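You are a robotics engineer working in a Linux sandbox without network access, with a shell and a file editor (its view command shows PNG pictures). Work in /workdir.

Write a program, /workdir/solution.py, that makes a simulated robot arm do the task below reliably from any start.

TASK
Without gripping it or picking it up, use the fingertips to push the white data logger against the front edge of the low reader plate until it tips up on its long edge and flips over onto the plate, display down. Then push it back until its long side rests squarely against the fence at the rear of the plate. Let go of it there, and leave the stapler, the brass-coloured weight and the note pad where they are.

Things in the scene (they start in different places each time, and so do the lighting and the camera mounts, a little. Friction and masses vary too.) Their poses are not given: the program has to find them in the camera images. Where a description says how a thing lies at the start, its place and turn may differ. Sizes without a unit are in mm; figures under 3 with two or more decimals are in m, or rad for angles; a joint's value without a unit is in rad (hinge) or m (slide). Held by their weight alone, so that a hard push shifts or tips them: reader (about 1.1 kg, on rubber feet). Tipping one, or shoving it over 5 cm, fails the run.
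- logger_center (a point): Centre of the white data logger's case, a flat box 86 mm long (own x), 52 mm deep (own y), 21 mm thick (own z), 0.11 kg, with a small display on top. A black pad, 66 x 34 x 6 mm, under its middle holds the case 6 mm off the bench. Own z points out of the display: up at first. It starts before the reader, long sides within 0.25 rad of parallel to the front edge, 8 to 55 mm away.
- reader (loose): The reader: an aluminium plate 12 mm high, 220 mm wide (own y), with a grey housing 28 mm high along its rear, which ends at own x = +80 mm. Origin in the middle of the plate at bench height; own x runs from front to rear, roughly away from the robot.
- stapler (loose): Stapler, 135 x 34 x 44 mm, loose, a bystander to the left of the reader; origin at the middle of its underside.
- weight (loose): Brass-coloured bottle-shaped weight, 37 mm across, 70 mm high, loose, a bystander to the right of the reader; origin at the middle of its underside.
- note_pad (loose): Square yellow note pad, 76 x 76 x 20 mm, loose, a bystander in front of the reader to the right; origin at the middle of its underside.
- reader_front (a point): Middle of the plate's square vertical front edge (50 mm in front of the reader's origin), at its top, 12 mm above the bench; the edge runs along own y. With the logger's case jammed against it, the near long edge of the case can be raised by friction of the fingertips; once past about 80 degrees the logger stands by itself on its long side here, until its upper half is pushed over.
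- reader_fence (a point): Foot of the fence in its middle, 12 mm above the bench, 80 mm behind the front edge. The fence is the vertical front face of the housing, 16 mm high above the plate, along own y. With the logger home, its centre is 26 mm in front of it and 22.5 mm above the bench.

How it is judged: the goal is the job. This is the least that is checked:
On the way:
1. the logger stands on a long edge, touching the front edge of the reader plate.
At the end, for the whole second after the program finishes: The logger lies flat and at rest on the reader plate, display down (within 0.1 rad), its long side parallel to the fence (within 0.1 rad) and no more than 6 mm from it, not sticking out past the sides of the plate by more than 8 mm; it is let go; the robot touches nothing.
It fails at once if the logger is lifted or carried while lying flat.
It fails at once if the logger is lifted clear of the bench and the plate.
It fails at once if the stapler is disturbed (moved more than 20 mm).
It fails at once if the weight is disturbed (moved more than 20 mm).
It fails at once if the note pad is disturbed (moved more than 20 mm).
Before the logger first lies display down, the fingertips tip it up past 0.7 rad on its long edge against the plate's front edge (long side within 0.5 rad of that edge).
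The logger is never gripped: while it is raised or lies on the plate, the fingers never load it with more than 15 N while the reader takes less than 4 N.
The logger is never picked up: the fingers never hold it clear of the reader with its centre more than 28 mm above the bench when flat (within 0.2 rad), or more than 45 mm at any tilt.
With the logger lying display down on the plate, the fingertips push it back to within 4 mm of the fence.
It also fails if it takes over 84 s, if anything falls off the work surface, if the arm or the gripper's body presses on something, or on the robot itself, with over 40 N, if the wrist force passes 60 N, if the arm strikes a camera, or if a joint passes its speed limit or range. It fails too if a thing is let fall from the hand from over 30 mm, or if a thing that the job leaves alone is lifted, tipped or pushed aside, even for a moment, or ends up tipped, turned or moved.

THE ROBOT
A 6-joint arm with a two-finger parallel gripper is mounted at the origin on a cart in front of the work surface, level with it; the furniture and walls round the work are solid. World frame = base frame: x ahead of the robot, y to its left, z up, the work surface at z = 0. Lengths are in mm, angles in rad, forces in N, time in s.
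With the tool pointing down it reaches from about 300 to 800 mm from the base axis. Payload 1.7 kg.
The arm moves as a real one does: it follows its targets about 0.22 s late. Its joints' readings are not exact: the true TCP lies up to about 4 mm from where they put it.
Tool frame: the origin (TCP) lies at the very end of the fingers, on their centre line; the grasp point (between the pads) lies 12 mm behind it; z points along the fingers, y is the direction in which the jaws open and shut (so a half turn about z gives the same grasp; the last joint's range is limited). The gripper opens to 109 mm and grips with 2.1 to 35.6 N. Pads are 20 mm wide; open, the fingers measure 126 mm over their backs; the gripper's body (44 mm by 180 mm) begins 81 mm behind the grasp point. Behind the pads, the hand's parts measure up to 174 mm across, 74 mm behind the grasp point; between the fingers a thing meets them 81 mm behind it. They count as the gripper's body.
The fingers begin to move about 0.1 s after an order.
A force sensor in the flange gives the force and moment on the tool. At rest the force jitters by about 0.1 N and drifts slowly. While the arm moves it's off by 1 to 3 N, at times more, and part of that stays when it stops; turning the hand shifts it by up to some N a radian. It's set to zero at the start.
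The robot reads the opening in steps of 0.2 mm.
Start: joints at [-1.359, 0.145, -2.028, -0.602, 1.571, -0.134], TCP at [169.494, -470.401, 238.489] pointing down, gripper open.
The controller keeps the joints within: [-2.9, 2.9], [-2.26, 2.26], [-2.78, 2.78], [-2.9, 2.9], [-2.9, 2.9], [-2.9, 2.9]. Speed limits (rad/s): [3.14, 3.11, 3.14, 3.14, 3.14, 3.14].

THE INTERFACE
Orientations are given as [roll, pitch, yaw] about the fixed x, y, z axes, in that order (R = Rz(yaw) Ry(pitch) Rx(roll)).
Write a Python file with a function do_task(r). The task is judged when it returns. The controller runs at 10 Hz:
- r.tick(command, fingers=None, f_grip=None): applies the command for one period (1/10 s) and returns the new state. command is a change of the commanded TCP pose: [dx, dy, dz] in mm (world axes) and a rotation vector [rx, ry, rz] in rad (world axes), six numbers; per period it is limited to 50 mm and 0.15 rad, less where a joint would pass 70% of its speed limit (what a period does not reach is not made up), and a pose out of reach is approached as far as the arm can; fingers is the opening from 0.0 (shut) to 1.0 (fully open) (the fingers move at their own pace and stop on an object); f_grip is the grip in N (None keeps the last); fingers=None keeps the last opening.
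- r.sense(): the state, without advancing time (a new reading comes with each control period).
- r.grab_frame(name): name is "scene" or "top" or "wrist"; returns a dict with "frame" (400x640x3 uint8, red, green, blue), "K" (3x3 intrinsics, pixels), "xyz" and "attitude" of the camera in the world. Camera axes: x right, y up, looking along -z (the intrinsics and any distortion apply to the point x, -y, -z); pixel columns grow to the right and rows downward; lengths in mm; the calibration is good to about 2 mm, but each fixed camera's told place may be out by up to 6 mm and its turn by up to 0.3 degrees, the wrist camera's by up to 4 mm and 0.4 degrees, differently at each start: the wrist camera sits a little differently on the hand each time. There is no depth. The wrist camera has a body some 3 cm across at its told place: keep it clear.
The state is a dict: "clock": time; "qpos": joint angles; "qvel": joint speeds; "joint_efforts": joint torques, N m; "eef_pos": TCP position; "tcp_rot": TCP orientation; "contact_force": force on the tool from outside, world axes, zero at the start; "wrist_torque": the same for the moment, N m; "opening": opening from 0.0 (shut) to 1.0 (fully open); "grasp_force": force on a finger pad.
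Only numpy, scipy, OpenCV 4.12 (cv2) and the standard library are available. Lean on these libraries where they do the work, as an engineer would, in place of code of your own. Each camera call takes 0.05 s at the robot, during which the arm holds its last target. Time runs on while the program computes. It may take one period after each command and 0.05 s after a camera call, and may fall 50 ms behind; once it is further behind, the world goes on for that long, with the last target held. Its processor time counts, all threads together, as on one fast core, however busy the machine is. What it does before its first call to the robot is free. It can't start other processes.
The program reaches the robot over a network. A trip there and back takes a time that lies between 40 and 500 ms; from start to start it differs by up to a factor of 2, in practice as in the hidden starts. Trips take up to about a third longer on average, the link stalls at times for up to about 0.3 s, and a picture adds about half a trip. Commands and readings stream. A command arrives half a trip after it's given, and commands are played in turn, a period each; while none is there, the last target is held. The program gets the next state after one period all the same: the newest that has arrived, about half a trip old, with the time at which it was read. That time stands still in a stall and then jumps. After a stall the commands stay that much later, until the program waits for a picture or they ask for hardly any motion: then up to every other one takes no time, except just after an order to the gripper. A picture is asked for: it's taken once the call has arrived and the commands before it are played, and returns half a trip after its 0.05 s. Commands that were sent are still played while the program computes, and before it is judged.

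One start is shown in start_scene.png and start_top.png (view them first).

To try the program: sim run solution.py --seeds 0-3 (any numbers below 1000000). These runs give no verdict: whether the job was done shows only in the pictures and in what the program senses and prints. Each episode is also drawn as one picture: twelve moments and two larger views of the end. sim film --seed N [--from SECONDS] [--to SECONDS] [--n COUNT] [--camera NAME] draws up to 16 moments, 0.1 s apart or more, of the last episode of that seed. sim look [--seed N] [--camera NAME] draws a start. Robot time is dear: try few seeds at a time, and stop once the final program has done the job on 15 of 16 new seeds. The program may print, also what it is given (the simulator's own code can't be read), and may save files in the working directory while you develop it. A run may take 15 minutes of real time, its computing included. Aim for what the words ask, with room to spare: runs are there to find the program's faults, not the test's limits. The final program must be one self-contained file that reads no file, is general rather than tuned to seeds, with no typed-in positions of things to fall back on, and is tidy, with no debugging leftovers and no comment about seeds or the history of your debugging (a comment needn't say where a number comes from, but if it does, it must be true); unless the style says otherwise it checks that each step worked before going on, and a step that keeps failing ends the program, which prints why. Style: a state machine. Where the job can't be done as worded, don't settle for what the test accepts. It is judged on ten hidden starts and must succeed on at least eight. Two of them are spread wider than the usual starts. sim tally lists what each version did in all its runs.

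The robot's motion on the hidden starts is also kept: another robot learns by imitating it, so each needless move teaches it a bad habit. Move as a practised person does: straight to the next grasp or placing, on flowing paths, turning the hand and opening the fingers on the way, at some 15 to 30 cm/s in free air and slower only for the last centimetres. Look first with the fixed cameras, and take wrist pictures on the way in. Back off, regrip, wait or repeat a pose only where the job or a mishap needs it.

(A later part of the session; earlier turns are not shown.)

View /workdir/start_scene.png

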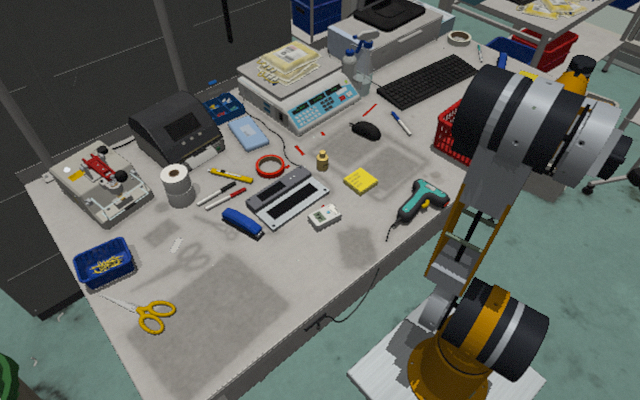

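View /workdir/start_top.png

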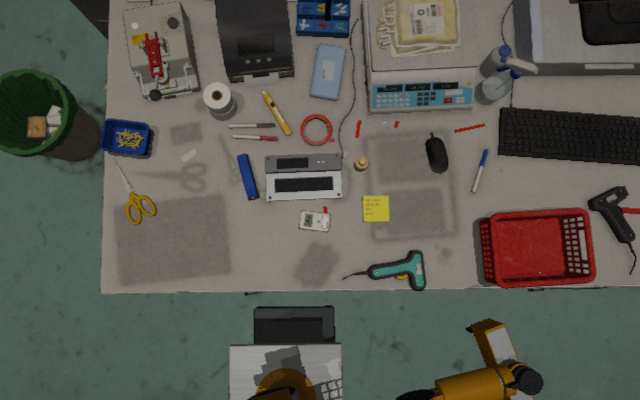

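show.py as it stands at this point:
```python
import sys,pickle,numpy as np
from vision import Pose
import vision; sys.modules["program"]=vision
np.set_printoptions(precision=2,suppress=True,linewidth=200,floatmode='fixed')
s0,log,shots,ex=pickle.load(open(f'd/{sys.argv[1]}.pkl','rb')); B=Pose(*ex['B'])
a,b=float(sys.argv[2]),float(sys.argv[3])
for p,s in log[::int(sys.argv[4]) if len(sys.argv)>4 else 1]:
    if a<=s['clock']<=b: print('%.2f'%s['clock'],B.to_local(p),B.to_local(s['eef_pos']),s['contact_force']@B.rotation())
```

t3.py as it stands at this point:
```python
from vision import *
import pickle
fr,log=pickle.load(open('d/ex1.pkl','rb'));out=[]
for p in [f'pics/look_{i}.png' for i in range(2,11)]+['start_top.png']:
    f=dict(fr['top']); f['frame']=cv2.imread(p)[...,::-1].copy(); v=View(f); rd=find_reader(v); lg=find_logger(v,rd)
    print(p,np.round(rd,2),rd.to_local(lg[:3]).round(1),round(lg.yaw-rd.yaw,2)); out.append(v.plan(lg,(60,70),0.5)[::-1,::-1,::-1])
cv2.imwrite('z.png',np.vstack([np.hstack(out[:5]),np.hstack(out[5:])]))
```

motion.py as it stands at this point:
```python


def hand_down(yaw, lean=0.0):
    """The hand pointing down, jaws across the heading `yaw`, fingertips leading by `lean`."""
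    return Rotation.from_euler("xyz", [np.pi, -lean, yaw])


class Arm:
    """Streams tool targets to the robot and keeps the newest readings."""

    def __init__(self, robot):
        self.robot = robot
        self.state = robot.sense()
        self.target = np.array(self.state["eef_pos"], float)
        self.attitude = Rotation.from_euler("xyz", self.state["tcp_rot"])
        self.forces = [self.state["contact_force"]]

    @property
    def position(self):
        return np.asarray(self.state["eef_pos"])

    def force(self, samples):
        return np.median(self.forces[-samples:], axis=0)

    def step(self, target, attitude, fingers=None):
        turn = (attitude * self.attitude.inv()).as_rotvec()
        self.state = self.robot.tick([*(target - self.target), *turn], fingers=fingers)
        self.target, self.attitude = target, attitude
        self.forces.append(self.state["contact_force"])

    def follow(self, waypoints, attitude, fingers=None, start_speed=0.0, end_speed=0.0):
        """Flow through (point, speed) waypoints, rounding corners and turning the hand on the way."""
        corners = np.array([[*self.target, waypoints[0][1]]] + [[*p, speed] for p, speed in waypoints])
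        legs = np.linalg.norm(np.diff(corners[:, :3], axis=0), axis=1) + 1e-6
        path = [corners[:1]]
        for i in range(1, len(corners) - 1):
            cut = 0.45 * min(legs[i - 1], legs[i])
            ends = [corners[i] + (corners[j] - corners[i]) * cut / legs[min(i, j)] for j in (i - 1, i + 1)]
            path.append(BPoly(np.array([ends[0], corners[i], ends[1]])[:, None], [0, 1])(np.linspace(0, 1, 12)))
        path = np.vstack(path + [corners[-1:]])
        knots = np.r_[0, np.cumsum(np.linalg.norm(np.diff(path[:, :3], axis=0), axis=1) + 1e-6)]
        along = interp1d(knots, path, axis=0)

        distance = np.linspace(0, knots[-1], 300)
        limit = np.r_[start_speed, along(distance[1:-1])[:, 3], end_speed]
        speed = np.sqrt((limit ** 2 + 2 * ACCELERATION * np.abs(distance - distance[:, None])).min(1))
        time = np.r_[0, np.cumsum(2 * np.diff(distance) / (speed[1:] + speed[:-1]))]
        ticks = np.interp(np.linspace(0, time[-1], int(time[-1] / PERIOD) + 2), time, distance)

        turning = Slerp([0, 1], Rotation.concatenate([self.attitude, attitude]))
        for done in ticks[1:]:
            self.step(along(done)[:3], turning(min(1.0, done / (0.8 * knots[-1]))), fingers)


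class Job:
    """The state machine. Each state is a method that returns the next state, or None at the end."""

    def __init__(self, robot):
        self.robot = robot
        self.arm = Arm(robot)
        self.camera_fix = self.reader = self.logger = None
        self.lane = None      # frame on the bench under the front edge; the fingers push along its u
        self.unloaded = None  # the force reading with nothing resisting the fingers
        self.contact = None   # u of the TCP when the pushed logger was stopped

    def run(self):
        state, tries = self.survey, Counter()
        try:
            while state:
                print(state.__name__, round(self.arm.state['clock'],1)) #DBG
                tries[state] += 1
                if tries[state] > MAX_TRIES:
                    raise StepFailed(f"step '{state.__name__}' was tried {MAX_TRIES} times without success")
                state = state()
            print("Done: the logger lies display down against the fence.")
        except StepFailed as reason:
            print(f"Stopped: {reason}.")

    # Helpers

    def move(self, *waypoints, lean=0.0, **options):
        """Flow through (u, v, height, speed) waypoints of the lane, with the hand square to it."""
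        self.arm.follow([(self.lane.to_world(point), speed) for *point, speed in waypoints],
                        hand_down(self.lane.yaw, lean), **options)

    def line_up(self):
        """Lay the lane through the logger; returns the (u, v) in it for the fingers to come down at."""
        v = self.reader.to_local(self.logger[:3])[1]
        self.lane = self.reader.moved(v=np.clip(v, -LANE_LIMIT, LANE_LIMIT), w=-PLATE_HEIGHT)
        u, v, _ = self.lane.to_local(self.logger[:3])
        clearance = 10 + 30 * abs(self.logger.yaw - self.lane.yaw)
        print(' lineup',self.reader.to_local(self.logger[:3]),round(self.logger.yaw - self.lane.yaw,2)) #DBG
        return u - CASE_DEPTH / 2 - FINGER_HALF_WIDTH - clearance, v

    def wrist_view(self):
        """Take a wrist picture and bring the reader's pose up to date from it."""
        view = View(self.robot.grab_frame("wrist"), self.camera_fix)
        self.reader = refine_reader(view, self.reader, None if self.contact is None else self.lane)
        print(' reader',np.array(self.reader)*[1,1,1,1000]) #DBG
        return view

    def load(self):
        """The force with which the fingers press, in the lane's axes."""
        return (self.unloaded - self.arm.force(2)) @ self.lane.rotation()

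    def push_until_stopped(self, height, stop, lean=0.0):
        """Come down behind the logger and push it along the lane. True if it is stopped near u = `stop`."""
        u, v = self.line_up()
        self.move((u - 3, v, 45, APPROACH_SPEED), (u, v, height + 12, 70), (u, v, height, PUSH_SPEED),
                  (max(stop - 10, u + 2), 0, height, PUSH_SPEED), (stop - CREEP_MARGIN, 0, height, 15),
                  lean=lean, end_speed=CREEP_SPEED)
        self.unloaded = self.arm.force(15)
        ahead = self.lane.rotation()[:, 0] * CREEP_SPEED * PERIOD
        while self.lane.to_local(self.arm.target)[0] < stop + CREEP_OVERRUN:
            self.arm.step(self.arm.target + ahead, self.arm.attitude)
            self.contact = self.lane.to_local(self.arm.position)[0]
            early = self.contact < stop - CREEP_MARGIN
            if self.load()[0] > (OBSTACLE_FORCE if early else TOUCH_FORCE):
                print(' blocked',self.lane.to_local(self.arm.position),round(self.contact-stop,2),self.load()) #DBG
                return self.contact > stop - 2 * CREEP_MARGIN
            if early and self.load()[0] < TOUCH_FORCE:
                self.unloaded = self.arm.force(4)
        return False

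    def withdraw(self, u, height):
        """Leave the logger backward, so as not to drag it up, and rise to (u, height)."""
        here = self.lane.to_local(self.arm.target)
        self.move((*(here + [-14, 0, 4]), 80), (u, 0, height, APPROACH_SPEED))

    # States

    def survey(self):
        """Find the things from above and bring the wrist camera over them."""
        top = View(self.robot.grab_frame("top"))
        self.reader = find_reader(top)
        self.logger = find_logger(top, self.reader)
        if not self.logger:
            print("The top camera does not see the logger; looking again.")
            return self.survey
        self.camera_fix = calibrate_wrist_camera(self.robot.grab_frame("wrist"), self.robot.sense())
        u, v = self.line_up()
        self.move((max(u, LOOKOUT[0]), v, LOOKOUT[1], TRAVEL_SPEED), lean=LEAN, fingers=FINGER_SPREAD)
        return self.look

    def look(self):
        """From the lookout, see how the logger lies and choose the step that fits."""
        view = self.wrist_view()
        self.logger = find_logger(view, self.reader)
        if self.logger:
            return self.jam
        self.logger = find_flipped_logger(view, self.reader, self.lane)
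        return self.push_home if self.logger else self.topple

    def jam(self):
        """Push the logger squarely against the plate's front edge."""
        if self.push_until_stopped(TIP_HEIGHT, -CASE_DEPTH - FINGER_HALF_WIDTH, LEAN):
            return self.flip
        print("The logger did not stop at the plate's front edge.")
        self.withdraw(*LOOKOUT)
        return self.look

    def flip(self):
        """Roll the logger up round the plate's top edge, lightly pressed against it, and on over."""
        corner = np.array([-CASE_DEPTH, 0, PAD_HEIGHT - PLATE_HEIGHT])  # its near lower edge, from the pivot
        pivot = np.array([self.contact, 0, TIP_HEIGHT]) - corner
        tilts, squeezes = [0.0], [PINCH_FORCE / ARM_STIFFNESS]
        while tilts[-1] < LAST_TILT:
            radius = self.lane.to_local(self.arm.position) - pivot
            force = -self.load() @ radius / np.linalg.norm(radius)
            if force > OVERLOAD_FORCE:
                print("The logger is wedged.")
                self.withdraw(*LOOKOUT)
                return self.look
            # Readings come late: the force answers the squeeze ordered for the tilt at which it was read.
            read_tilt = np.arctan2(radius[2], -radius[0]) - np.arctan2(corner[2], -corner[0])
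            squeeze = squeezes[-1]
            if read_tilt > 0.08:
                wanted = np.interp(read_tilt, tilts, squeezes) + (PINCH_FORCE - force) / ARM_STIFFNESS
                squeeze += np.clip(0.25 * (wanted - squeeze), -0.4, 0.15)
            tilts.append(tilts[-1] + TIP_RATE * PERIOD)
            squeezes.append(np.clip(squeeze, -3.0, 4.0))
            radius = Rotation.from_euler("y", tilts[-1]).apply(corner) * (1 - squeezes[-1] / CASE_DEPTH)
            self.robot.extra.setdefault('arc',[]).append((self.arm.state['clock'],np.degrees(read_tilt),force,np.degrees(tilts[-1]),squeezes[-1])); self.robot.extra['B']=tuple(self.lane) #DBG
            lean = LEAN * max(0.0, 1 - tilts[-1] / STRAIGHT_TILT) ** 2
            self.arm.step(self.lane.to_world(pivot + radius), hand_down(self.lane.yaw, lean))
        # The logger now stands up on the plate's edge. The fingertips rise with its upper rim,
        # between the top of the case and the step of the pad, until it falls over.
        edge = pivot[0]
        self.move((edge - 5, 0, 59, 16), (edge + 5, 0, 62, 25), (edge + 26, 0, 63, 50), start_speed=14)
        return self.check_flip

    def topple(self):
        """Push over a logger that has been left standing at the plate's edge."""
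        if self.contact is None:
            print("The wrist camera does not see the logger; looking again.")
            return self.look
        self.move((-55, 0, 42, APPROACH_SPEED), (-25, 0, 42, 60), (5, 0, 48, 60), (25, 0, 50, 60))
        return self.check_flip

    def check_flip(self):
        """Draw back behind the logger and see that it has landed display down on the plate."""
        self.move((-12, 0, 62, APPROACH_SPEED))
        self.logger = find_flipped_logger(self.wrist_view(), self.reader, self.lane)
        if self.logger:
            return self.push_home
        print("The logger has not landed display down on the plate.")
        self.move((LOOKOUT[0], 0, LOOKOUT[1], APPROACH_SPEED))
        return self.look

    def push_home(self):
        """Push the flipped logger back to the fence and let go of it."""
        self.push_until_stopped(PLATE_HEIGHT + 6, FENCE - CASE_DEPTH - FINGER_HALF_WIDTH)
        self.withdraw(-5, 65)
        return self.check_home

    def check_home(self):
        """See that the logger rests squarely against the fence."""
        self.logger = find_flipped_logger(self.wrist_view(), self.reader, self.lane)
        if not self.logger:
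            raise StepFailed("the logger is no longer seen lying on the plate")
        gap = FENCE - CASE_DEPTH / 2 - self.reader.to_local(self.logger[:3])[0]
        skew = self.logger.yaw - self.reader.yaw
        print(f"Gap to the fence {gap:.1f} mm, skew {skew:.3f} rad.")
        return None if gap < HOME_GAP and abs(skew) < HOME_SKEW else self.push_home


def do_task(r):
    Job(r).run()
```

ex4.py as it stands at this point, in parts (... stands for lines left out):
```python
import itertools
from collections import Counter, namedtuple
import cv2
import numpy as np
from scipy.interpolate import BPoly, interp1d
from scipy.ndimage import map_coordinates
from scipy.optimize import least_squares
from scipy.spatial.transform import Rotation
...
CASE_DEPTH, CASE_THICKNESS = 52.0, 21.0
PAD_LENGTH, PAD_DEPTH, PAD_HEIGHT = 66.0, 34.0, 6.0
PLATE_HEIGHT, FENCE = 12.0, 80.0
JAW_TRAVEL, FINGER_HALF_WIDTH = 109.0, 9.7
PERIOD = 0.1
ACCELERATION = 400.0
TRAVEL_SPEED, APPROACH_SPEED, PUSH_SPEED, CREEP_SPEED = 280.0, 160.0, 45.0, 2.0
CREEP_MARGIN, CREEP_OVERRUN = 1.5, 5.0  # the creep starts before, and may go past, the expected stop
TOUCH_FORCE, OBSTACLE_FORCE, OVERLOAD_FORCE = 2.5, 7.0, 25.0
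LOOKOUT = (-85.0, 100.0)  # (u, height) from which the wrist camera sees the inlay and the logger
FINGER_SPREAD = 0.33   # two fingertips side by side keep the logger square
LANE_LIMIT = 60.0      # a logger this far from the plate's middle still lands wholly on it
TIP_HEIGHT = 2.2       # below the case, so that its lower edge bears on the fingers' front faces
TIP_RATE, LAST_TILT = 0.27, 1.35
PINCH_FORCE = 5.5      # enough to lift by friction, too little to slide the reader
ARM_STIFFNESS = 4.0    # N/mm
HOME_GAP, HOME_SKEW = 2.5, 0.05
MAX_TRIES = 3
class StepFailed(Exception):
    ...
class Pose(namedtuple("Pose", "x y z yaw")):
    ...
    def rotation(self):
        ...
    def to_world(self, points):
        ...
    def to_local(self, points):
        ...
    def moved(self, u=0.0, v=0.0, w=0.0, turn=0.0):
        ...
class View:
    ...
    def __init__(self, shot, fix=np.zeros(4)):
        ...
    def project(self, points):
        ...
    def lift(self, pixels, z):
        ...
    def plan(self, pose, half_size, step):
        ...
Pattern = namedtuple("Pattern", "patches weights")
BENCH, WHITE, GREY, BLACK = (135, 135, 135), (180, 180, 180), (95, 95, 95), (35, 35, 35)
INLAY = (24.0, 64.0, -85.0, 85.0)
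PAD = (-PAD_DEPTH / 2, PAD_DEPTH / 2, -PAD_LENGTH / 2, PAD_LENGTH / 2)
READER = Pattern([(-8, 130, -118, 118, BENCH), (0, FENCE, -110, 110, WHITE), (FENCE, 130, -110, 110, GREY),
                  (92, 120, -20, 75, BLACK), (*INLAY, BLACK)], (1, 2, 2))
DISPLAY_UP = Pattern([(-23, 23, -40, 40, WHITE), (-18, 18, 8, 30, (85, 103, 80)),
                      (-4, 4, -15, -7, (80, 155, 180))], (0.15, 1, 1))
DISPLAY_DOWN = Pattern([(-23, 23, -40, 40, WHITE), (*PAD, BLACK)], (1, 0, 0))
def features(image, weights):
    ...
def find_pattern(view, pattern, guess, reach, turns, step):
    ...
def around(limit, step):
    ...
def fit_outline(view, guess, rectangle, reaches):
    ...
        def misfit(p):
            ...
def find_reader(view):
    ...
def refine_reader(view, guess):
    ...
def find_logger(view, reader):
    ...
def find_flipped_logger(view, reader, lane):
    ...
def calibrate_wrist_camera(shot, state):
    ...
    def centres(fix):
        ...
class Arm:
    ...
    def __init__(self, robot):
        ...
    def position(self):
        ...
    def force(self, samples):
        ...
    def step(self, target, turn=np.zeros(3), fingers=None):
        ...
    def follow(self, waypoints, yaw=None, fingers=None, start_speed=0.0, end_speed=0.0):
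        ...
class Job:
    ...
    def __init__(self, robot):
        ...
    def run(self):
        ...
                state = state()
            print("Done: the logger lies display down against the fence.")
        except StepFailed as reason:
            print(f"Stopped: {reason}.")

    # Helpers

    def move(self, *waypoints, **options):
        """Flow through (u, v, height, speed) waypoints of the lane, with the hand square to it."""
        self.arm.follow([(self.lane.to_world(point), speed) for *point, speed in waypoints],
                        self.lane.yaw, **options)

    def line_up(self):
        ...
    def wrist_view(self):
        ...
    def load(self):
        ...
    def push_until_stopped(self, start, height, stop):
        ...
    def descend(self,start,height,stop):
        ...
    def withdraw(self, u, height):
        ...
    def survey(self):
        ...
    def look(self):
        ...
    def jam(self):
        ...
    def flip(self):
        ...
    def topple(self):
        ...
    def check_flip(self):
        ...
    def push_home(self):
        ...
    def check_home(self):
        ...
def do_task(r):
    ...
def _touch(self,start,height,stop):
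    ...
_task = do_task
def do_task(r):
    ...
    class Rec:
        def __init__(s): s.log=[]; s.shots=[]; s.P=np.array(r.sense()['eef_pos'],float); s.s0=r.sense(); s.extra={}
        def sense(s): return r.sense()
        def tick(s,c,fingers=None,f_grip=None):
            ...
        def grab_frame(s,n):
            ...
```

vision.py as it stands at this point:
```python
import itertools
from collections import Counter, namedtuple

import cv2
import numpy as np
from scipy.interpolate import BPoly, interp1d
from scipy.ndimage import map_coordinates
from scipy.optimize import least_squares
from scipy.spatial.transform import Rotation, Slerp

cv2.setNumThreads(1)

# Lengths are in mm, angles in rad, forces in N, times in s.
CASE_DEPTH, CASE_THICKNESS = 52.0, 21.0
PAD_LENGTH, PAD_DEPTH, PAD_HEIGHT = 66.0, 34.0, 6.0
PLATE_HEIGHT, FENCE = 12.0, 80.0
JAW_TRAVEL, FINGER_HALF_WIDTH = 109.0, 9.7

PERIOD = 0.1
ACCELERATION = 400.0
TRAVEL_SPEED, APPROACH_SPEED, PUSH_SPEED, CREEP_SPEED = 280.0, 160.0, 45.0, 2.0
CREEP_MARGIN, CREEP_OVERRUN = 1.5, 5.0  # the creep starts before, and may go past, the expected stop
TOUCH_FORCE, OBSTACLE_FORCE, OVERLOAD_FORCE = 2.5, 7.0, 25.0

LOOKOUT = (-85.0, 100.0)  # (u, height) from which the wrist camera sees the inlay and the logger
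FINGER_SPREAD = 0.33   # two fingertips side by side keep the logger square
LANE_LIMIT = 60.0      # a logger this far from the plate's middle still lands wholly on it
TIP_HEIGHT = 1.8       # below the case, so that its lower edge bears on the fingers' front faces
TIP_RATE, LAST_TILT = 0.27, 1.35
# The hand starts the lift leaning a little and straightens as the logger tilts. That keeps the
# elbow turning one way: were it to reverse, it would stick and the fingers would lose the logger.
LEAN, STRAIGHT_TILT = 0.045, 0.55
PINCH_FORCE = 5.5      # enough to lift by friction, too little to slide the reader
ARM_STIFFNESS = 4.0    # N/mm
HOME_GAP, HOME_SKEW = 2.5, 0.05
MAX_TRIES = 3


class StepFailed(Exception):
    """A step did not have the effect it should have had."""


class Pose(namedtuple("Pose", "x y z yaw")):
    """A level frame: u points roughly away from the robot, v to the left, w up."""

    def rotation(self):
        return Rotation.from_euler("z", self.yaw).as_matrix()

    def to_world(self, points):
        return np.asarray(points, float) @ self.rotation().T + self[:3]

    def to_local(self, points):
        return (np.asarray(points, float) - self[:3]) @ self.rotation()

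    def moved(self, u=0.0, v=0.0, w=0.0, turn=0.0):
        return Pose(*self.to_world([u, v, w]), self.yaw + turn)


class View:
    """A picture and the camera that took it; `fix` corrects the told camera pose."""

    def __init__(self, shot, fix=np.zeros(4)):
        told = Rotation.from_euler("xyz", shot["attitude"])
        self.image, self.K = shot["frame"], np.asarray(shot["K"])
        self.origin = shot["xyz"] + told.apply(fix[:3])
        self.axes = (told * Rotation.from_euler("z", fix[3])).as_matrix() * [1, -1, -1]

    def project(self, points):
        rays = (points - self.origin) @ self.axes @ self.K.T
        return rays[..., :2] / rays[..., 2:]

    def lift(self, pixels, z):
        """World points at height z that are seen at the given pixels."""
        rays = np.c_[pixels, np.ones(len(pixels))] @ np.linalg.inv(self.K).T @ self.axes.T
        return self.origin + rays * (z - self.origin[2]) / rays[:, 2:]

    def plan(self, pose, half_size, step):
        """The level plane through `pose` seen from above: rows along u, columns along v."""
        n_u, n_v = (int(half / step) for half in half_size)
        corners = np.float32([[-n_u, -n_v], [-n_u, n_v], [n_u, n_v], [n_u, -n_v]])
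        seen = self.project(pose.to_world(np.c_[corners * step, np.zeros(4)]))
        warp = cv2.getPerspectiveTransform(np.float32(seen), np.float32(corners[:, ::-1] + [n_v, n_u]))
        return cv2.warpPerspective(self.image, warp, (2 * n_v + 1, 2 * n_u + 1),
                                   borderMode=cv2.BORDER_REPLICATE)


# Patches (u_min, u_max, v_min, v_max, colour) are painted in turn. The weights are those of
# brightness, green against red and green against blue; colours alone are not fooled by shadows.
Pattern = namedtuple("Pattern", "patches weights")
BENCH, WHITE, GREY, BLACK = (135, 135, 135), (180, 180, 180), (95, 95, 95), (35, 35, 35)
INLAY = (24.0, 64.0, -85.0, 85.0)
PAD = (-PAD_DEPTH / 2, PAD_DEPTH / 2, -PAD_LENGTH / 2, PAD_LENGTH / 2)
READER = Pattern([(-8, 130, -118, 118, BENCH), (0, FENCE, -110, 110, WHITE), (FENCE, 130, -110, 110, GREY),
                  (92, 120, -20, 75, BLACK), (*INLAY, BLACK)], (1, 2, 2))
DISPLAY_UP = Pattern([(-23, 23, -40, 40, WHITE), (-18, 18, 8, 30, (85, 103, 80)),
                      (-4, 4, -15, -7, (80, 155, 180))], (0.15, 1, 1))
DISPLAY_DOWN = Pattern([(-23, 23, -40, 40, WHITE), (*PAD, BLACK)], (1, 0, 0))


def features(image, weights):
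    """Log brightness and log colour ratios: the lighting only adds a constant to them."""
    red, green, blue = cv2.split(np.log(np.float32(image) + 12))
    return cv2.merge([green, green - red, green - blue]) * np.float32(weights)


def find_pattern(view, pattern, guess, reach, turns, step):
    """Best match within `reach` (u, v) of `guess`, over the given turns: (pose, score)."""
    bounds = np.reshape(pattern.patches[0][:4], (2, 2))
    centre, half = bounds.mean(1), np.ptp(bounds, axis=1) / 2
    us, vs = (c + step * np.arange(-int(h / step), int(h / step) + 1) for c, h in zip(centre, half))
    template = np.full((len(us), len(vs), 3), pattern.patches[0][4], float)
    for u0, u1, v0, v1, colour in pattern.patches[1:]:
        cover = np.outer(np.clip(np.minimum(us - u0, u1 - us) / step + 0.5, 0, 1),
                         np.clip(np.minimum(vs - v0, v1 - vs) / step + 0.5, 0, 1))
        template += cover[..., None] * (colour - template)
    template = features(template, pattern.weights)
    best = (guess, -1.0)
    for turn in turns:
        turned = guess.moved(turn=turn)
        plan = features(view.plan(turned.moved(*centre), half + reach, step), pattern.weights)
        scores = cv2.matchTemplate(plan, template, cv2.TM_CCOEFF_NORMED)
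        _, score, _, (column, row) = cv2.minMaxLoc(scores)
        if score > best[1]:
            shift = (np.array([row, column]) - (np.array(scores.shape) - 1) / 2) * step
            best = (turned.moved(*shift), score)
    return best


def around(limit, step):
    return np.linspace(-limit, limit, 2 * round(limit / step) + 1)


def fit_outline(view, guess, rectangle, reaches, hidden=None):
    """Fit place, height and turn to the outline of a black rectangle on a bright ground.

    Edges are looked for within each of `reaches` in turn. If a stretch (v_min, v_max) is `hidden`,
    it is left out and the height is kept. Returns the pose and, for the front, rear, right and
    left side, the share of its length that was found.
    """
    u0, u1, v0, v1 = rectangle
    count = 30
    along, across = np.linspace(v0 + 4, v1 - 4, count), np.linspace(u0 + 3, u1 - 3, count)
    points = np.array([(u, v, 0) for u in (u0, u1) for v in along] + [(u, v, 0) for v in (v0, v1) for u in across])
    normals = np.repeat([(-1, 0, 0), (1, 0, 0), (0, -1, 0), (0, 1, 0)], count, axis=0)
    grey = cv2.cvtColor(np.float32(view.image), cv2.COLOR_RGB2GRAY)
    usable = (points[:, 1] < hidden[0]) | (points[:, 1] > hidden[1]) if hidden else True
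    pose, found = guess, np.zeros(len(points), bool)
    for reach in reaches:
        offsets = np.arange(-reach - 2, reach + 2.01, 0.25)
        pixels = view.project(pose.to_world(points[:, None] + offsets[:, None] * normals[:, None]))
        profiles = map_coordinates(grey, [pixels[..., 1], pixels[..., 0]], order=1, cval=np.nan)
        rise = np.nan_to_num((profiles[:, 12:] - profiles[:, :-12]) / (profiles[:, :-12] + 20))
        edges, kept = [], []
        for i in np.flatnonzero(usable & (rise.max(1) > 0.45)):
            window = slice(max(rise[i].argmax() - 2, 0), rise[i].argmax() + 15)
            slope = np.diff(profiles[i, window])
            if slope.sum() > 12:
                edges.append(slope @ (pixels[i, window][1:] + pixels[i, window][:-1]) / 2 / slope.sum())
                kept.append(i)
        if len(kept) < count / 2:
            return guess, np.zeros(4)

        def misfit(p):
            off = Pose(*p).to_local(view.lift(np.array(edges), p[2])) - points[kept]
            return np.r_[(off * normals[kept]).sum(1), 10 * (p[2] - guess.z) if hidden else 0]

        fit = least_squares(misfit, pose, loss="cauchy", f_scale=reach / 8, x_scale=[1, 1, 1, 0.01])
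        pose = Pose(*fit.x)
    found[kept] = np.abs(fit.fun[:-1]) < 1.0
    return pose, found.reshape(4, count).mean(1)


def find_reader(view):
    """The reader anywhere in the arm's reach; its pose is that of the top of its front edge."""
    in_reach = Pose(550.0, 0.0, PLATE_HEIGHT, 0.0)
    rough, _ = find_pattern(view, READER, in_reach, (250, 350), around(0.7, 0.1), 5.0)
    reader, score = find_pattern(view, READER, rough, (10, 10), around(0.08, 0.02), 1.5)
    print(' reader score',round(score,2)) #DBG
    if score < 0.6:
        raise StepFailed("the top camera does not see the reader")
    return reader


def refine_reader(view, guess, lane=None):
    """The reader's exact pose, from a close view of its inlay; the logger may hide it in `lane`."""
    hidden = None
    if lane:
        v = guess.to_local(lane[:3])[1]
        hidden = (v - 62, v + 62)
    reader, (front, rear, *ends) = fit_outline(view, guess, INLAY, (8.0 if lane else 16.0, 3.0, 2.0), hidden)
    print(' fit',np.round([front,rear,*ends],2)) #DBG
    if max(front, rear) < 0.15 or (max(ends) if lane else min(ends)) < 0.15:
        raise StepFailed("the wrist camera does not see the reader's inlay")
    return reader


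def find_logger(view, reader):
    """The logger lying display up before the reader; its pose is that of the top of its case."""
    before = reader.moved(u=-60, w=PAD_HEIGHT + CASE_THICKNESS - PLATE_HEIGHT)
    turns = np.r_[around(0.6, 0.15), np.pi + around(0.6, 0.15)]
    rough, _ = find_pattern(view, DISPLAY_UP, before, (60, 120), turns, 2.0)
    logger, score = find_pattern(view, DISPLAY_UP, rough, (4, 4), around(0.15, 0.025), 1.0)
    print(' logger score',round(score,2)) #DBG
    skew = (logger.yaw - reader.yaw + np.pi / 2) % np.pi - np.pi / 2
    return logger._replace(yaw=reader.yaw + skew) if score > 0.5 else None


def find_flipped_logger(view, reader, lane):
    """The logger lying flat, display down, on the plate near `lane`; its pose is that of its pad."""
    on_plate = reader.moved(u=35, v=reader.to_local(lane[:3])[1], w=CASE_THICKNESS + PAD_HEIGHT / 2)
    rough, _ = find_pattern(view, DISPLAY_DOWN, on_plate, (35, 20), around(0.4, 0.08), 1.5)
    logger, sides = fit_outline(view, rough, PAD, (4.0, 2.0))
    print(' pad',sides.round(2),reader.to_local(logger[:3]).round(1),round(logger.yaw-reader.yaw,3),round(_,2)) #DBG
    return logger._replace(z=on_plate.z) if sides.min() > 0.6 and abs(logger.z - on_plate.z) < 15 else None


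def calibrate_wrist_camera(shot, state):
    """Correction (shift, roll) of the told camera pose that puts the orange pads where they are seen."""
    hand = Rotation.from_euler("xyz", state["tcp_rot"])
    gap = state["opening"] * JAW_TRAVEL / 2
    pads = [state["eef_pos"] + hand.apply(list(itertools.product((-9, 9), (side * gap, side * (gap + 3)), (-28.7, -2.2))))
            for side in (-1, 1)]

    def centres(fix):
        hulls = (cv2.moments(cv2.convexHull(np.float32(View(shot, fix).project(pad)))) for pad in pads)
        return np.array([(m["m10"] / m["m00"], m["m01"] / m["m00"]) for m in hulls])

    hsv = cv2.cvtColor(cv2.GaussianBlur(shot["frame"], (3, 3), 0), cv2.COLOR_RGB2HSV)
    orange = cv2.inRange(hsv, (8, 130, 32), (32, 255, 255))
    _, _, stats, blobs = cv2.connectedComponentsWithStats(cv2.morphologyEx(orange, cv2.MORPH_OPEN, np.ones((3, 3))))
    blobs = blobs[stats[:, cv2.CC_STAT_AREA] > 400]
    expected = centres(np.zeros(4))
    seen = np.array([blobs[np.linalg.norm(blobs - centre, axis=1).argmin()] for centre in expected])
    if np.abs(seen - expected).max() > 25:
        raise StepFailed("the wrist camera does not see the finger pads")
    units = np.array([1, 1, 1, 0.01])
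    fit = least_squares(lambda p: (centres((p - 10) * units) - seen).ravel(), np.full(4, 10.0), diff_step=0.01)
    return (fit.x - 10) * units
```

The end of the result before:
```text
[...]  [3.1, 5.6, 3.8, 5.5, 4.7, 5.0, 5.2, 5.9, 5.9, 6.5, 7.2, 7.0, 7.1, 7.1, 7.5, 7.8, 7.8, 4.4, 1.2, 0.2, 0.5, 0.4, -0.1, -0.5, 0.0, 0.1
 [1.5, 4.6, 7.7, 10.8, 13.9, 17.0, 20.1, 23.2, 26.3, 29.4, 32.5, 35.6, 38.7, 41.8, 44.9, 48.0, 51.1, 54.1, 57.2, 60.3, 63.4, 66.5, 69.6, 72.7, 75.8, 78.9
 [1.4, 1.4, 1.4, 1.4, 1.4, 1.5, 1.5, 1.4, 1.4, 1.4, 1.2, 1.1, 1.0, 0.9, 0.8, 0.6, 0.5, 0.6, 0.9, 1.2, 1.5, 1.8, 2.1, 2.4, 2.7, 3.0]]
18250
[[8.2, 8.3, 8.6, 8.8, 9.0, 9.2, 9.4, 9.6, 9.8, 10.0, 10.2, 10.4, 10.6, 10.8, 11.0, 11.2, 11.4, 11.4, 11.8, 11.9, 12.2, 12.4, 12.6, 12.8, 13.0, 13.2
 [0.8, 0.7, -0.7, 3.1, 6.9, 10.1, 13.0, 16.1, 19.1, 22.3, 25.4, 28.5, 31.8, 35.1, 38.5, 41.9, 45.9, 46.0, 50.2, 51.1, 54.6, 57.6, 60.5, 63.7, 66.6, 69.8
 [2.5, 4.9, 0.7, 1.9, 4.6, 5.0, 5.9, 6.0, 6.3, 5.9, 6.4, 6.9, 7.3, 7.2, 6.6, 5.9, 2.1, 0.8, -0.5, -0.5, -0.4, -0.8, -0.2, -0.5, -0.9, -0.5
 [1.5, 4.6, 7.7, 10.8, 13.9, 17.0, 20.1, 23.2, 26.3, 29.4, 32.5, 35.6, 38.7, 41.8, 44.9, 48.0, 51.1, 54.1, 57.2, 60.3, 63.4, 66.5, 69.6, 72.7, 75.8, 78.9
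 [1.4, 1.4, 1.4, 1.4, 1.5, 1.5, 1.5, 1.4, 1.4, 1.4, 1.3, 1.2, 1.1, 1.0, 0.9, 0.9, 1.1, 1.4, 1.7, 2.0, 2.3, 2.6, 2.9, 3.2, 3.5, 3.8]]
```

```bash
cd /workdir; python3 - <<'E'
def rep(s,a,b):
    assert s.count(a)==1,(a,s.count(a)); return s.replace(a,b)
m=open('motion.py').read()
a=m.index('def hand_down');b=m.index('class Arm');m=m[:a]+m[b:]
m=rep(m,'''    """Streams tool targets to the robot and keeps the newest readings."""''','''    """Streams targets for the downward hand to the robot and keeps the readings.

    The jaws lie across the heading `yaw`; with a positive `lean` the fingertips lead the hand.
    """''')
m=rep(m,'''        self.target = np.array(self.state["eef_pos"], float)
        self.attitude = Rotation.from_euler("xyz", self.state["tcp_rot"])
''','''        self.target, self.yaw, self.lean = self.position, self.state["tcp_rot"][2], 0.0
        self.sent = (self.target, Rotation.from_euler("xyz", self.state["tcp_rot"]))
''')
m=rep(m,'return np.asarray(self.state["eef_pos"])','return np.array(self.state["eef_pos"], float)')
a=m.index('    def step(');b=m.index('        self.forces.append')
m=m[:a]+'''    def step(self, target, yaw, lean, fingers=None):
        self.target, self.yaw, self.lean = target, yaw, lean
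        # Close to the base, the hand leans outward to keep the elbow off its limit.
        lean = min(lean, (np.hypot(*target[:2]) - NEAREST_REACH) / HAND_LENGTH)
        place = target + [0, 0, FINGER_HALF_WIDTH * max(0.0, -lean)]
        attitude = Rotation.from_euler("xyz", [np.pi, -lean, yaw])
        turn = (attitude * self.sent[1].inv()).as_rotvec()
        self.state = self.robot.tick([*(place - self.sent[0]), *turn], fingers=fingers)
        self.sent = (place, attitude)
'''+m[b:]
m=rep(m,"def follow(self, waypoints, attitude,","def follow(self, waypoints, yaw, lean=0.0,")
a=m.index("        turning = Slerp");b=m.index("class Job")
m=m[:a]+'''        turning = interp1d([0, 0.8 * knots[-1], knots[-1]], [(self.yaw, self.lean), (yaw, lean), (yaw, lean)], axis=0)
        for done in ticks[1:]:
            self.step(along(done)[:3], *turning(done), fingers)


'''+m[b:]
m=rep(m,"def move(self, *waypoints, lean=0.0, **options)","def move(self, *waypoints, **options)")
m=rep(m,"""waypoints],
                        hand_down(self.lane.yaw, lean), **options)""","waypoints], self.lane.yaw, **options)")
m=rep(m,"self.arm.target + ahead, self.arm.attitude)","self.arm.target + ahead, self.lane.yaw, lean)")
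m=rep(m,"hand_down(self.lane.yaw, lean))","self.lane.yaw, lean)")
m=rep(m,'''fingers=FINGER_SPREAD)
        return self.look

    def look(self):
        """From the lookout, see how the logger lies and choose the step that fits."""
''','''fingers=FINGER_SPREAD)
        # The top camera's view of how the logger lies to the reader serves if the fingers hide it.
        offset, skew = self.reader.to_local(self.logger[:3]), self.logger.yaw - self.reader.yaw
        view = self.wrist_view()
        self.logger = find_logger(view, self.reader) or self.reader.moved(*offset, skew)
        return self.jam

    def look_again(self):
        """After a mishap, see from the lookout how the logger lies and choose the step that fits."""
''')
m=m.replace("return self.look\n","return self.look_again\n")
m=rep(m,'''        if self.contact is None:
            print("The wrist camera does not see the logger; looking again.")
            return self.look_again
''','')
m=rep(m,"Find the things from above and bring the wrist camera over them.","Find the things from above, then exactly with the wrist camera on the way in.")
open('motion.py','w').write(m)
s=open('vision.py').read()
s=s.replace("import Rotation, Slerp","import Rotation")
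s=rep(s,"JAW_TRAVEL, FINGER_HALF_WIDTH = 109.0, 9.7","JAW_TRAVEL, FINGER_HALF_WIDTH = 109.0, 9.3\nHAND_LENGTH, NEAREST_REACH = 224.0, 362.0")
s=rep(s,"TIP_HEIGHT = 1.8","TIP_HEIGHT = 2.0")
s=rep(s,"0.27, 1.35","0.3, 1.35")
open('vision.py','w').write(s)
E
python3 show.py 18250 3.5 9.2 | awk '{print}' | head -60
mkdir -p lk; for s in $(seq 100 135); do for c in top wrist; do p=$(sim look --seed $s --camera $c | cut -d' ' -f2); mv $p lk/${c}_$s.png; done; done
cat > t3.py <<'E'
from vision import *
import pickle,io,contextlib
np.set_printoptions(precision=2,suppress=True)
fr,log=pickle.load(open('d/ex1.pkl','rb'));out=[];w=[]
for s in range(100,136):
    f=dict(fr['top']); f['frame']=cv2.imread(f'lk/top_{s}.png')[...,::-1].copy(); v=View(f)
    b=io.StringIO()
    with contextlib.redirect_stdout(b): rd=find_reader(v); lg=find_logger(v,rd)
    im=cv2.imread(f'lk/wrist_{s}.png')[...,::-1].copy()
    hsv = cv2.cvtColor(cv2.GaussianBlur(im, (3, 3), 0), cv2.COLOR_RGB2HSV)
    o = cv2.morphologyEx(cv2.inRange(hsv, (8, 130, 32), (32, 255, 255)), cv2.MORPH_OPEN, np.ones((3, 3)))
    _, lab, st, bl = cv2.connectedComponentsWithStats(o)
    ids=[i for i in range(1,len(st)) if st[i,4]>400 and 230<bl[i,1]<330 and 150<bl[i,0]<520]
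    print(s,b.getvalue().split()[2::3],np.array(rd),rd.to_local(lg[:3])[:2],round(lg.yaw-rd.yaw,2),st[ids,4],[np.median(hsv[lab==i],0) for i in ids])
    im[o-cv2.erode(o,None)>0]=(255,0,0); w.append(cv2.resize(np.hstack([im[230:330,180:255],im[230:330,405:480]]),None,fx=2,fy=2)[...,::-1])
cv2.imwrite('z.png',np.vstack([np.hstack(w[i:i+6]) for i in range(0,36,6)]))
E
python3 t3.py
```

View /workdir/z.png

```text
3.56 [-84.73  -0.57 101.41] [-105.97  -51.07  115.35] [-2.83  2.64 -0.51]
3.65 [-83.92   1.34 100.98] [-98.87 -35.32 112.73] [-2.38  0.71  0.50]
4.16 [-84.91   1.30  99.34] [-84.21  -0.26 102.48] [-2.83 -0.06  0.31]
4.26 [-87.85   1.19  94.42] [-83.92   0.25 102.28] [-2.66 -0.04  0.17]
4.36 [-92.76   0.99  86.22] [-84.45   0.48 101.02] [-2.12  0.60  0.64]
4.46 [-99.63   0.71  74.74] [-84.37   0.94  99.20] [-0.87  1.37  0.44]
4.54 [-107.66    0.39   61.34] [-86.79   0.99  94.99] [-2.20  0.84  1.59]
4.66 [-114.49    0.11   47.48] [-92.95   0.71  84.84] [-2.41  0.56 -0.54]
4.74 [-116.27    0.00   33.79] [-97.90   0.53  76.16] [-2.20  0.70  0.32]
4.86 [-115.32   -0.00   22.96] [-105.45    0.24   62.20] [-2.66  1.02  0.10]
4.96 [-114.62    0.00   14.75] [-110.54    0.04   49.13] [-2.32  1.00  1.29]
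5.06 [-114.44   -0.00    8.35] [-113.26   -0.17   36.26] [-2.82  1.08  0.19]
5.16 [-113.32   -0.00    3.40] [-114.79   -0.48   25.03] [-2.29  0.90 -0.64]
5.26 [-109.25   -0.00    1.81] [-116.72   -0.93   15.62] [-2.32  1.13  1.19]
5.36 [-104.85    0.00    1.80] [-116.44   -0.87    9.05] [-2.48  0.32  0.01]
5.46 [-100.45    0.00    1.80] [-113.96   -0.30    5.20] [-1.86  0.76  0.20]
5.56 [-96.05   0.00   1.80] [-109.81    0.67    4.08] [-3.48  0.83 -0.52]
5.66 [-91.65   0.00   1.80] [-104.14    1.41    5.08] [-2.09  0.36  0.20]
5.76 [-87.25   0.00   1.80] [-100.25    0.87    4.28] [-3.14  1.58  0.53]
5.86 [-82.85   0.00   1.80] [-96.09   0.30   3.72] [-3.45  1.65  0.88]
5.95 [-78.45   0.00   1.80] [-92.18  -0.10   3.35] [-4.33  0.00  0.11]
6.06 [-74.06  -0.00   1.80] [-87.60  -0.34   3.03] [-3.83  1.32 -0.08]
6.16 [-69.98   0.00   1.80] [-83.26  -0.48   2.86] [-3.02  1.05  0.59]
6.26 [-66.78  -0.00   1.80] [-78.92  -0.53   2.75] [-3.24  1.35  1.16]
6.36 [-64.50  -0.00   1.80] [-74.67  -0.58   2.68] [-3.97  1.27  1.23]
6.46 [-63.20  -0.00   1.80] [-70.80  -0.52   2.66] [-2.98  0.40  0.76]
6.56 [-63.00  -0.00   1.80] [-67.65  -0.48   2.65] [-3.11  1.18  0.86]
6.66 [-62.80   0.00   1.80] [-65.31  -0.48   2.64] [-2.06  1.24  1.42]
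6.76 [-62.60   0.00   1.80] [-63.95  -0.46   2.63] [-2.76  0.62  0.49]
6.86 [-62.40   0.00   1.80] [-63.29  -0.47   2.60] [-2.85  1.16  0.83]
6.96 [-62.20   0.00   1.80] [-62.91  -0.43   2.60] [-3.35 -0.01  0.67]
7.06 [-62.00   0.00   1.80] [-62.62  -0.44   2.59] [-3.33  0.45  0.67]
7.16 [-61.80   0.00   1.80] [-62.35  -0.43   2.61] [-3.23  0.72  0.60]
7.25 [-61.60   0.00   1.80] [-62.16  -0.42   2.60] [-3.26  0.71  0.79]
7.36 [-61.40   0.00   1.80] [-61.91  -0.44   2.62] [-3.03  1.08  0.53]
7.44 [-61.20   0.00   1.80] [-61.75  -0.43   2.61] [-3.04  1.40  0.76]
7.56 [-61.00   0.00   1.80] [-61.51  -0.43   2.62] [-3.10  1.06  0.60]
7.66 [-60.80   0.00   1.80] [-61.30  -0.44   2.61] [-2.72  1.47  0.75]
7.76 [-60.60   0.00   1.80] [-61.09  -0.45   2.62] [-3.40  1.26  1.04]
7.84 [-60.40   0.00   1.80] [-60.94  -0.43   2.62] [-3.05  1.05  0.53]
7.96 [-60.20   0.00   1.80] [-60.72  -0.43   2.60] [-3.63  1.42  1.07]
8.05 [-60.00   0.00   1.80] [-60.64  -0.39   2.59] [-4.57  1.06  2.07]
8.16 [-59.80   0.00   1.80] [-60.57  -0.37   2.54] [-6.33  1.11  2.50]
8.26 [-59.33  -0.00   3.33] [-60.53  -0.36   2.47] [-8.03  0.38  3.63]
8.34 [-59.43   0.00   4.70] [-60.52  -0.33   2.43] [-8.18  0.48  4.11]
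8.45 [-59.50   0.00   6.07] [-60.58  -0.37   1.86] [-5.14  0.80  1.87]
8.55 [-59.53   0.00   7.45] [-60.71  -0.76   1.10] [-2.14  0.50  0.76]
8.66 [-59.52   0.00   8.83] [-60.73  -0.86   2.48] [-3.66  0.64 -0.88]
8.76 [-59.47   0.00  10.20] [-60.77  -0.84   4.64] [-5.65 -0.19 -0.53]
8.86 [-59.39   0.00  11.57] [-60.73  -0.78   6.60] [-6.96 -0.15 -1.24]
8.95 [-59.15   0.00  12.93] [-60.72  -0.76   8.05] [-7.82 -0.43 -0.59]
9.06 [-58.96   0.00  14.29] [-60.67  -0.74   9.58] [-7.74  0.28 -0.97]
9.16 [-58.77   0.00  15.65] [-60.57  -0.74  10.95] [-8.09  0.03 -0.65]
100 ['0.88', '0.83'] [554.19  12.96  12.    -0.18] [-47.65  11.98] 0.2 [854 985] [array([ 18., 147.,  68.]), array([ 18., 147.,  68.])]
101 ['0.92', '0.9'] [591.5   85.03  12.     0.02] [-62.  36.] -0.07 [ 989 1158] [array([ 18., 208.,  81.]), array([ 18., 207.,  73.])]
102 ['0.9', '0.9'] [572.78   9.87  12.    -0.04] [-55.     1.98] 0.02 [1064  926] [array([ 18., 201.,  82.]), array([ 18., 202.,  82.])]
103 ['0.92', '0.93'] [ 528.57 -135.82   12.      0.14] [-49.78 -27.78] 0.1 [821 876] [array([ 18., 162.,  74.]), array([ 19., 147.,  76.])]
104 ['0.94', '0.91'] [592.7  -26.4   12.    -0.14] [-64.  24.] -0.02 [891 999] [array([ 18., 148.,  89.]), array([ 19., 145.,  88.])]
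105 ['0.93', '0.92'] [511.56 158.56  12.     0.04] [-61.98 -19.  ] 0.02 [1167  924] [array([ 18., 207.,  68.]), array([ 18., 206.,  67.])]
106 ['0.92', '0.89'] [513.47  13.53  12.    -0.02] [-48.46 -24.02] -0.18 [939 628] [array([ 18., 173., 146.]), array([ 18., 151.,  93.])]
107 ['0.91', '0.91'] [574.08 -74.44  12.     0.12] [-58.43 -28.75] 0.22 [1111  958] [array([ 18., 210.,  79.]), array([ 18., 210.,  81.])]
108 ['0.91', '0.91'] [554.5   -6.48  12.    -0.08] [-66.7 -29.3] 0.18 [799 916] [array([ 18., 143.,  84.]), array([ 19., 142.,  83.])]
109 ['0.94', '0.91'] [595.2  149.74  12.    -0.08] [-58. -20.] 0.0 [ 942 1195] [array([ 18., 205.,  83.]), array([ 18., 205.,  81.])]
110 ['0.9', '0.91'] [565.06  88.    12.    -0.02] [-65.08  33.62] 0.1 [1039 1222] [array([ 17., 206.,  90.]), array([ 18., 207., 151.])]
111 ['0.9', '0.92'] [521.33 -99.86  12.     0.1 ] [-54.89 -26.61] 0.23 [1095 1021] [array([ 17., 163., 102.]), array([ 17., 198., 170.])]
112 ['0.93', '0.9'] [476.1  138.95  12.    -0.18] [-68.6   3.3] -0.12 [1020 1206] [array([ 18., 206., 110.]), array([ 18., 208., 109.])]
113 ['0.94', '0.92'] [573.56  36.97  12.     0.02] [-59.83  41.44] -0.18 [ 995 1159] [array([ 18., 206.,  96.]), array([ 18., 206.,  95.])]
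114 ['0.92', '0.89'] [ 563.99 -174.53   12.      0.06] [-57.    13.98] 0.02 [1105  944] [array([ 18., 209.,  89.]), array([ 18., 208.,  88.])]
115 ['0.93', '0.91'] [575.08 -64.35  12.     0.12] [-71.   -28.02] -0.02 [ 926 1074] [array([ 18., 208.,  88.]), array([ 18. , 208. ,  87.5])]
116 ['0.94', '0.88'] [546.89  65.69  12.     0.16] [-61.    12.02] 0.02 [1015 1121] [array([ 17., 208.,  93.]), array([ 17., 209.,  96.])]
117 ['0.92', '0.91'] [ 567.11 -195.66   12.     -0.08] [-58.95 -10.95] -0.05 [ 988 1098] [array([ 18., 207., 151.]), array([ 18., 206.,  91.])]
118 ['0.93', '0.9'] [521.55 131.53  12.    -0.12] [-58.19 -32.93] 0.2 [ 972 1100] [array([ 17., 206.,  86.]), array([ 18., 206.,  83.])]
119 ['0.93', '0.91'] [510.91 110.96  12.    -0.12] [-51.92 -34.95] -0.25 [ 979 1179] [array([ 18., 204.,  87.]), array([ 18., 203.,  86.])]
120 ['0.9', '0.92'] [ 570.27 -150.73   12.      0.06] [-57.     7.95] -0.05 [ 952 1078] [array([ 18., 208.,  68.]), array([ 18., 208.,  68.])]
121 ['0.92', '0.9'] [527.56 -25.87  12.     0.04] [-54.93  26.92] -0.07 [1208  964] [array([ 18., 202.,  92.]), array([ 18., 202.,  92.])]
122 ['0.94', '0.89'] [553.    44.92  12.    -0.1 ] [-52.49   2.86] -0.2 [943] [array([ 18., 208.,  78.])]
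123 ['0.89', '0.92'] [574.3   -9.48  12.    -0.14] [-66.99  27.38] -0.13 [1014 1199] [array([ 18., 205.,  74.]), array([ 18., 207., 133.])]
124 ['0.93', '0.9'] [535.25  -2.99  12.     0.12] [-55.    39.98] 0.02 [1098  943] [array([ 18., 207.,  73.]), array([ 18., 206.,  73.])]
125 ['0.92', '0.82'] [542.28 107.75  12.    -0.14] [-67.97  26.1 ] 0.18 [ 939 1144] [array([ 17., 211.,  72.]), array([ 17., 211.,  70.])]
126 ['0.93', '0.9'] [561.2  105.83  12.     0.2 ] [-68.54 -29.94] 0.22 [1013] [array([ 18., 207.,  74.])]
127 ['0.94', '0.91'] [576.16 -68.04  12.     0.16] [-64.58  10.41] 0.18 [1100  979] [array([ 18., 204., 105.]), array([ 18., 204., 103.])]
128 ['0.94', '0.91'] [596.56 127.97  12.    -0.02] [-71.38   8.39] 0.18 [907 727] [array([ 18., 202.,  62.]), array([ 19., 153.,  65.])]
129 ['0.91', '0.91'] [ 547.38 -139.49   12.      0.12] [-53.95  25.  ] -0.05 [867 989] [array([ 18., 152.,  85.]), array([ 18., 155.,  90.])]
130 ['0.92', '0.93'] [578.5  -29.97  12.    -0.02] [-54.  -2.] 0.0 [1143  942] [array([ 18., 207.,  61.]), array([ 18., 208.,  90.])]
131 ['0.89', '0.86'] [623.8   94.16  12.    -0.16] [-68.  40.] 0.05 [1045  939] [array([ 18., 174.,  76.]), array([ 18., 179.,  76.])]
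132 ['0.91', '0.87'] [512.5  159.02  12.     0.12] [-51.61  11.38] 0.23 [1194  987] [array([ 18., 208.,  90.]), array([ 18., 208.,  83.])]
133 ['0.92', '0.85'] [520.18 -32.99  12.     0.06] [-55.63 -15.52] 0.18 [1069 1206] [array([ 17., 210., 129.]), array([ 17., 211., 103.])]
134 ['0.92', '0.85'] [564.   -88.54  12.     0.12] [-65.    28.07] 0.07 [1026  875] [array([ 18., 169.,  87.]), array([ 18., 161.,  93.])]
135 ['0.91', '0.9'] [523.82 -29.25  12.     0.18] [-65.02 -21.03] 0.02 [ 997 1099] [array([ 17., 201.,  96.]), array([ 17., 207., 121.])]
```

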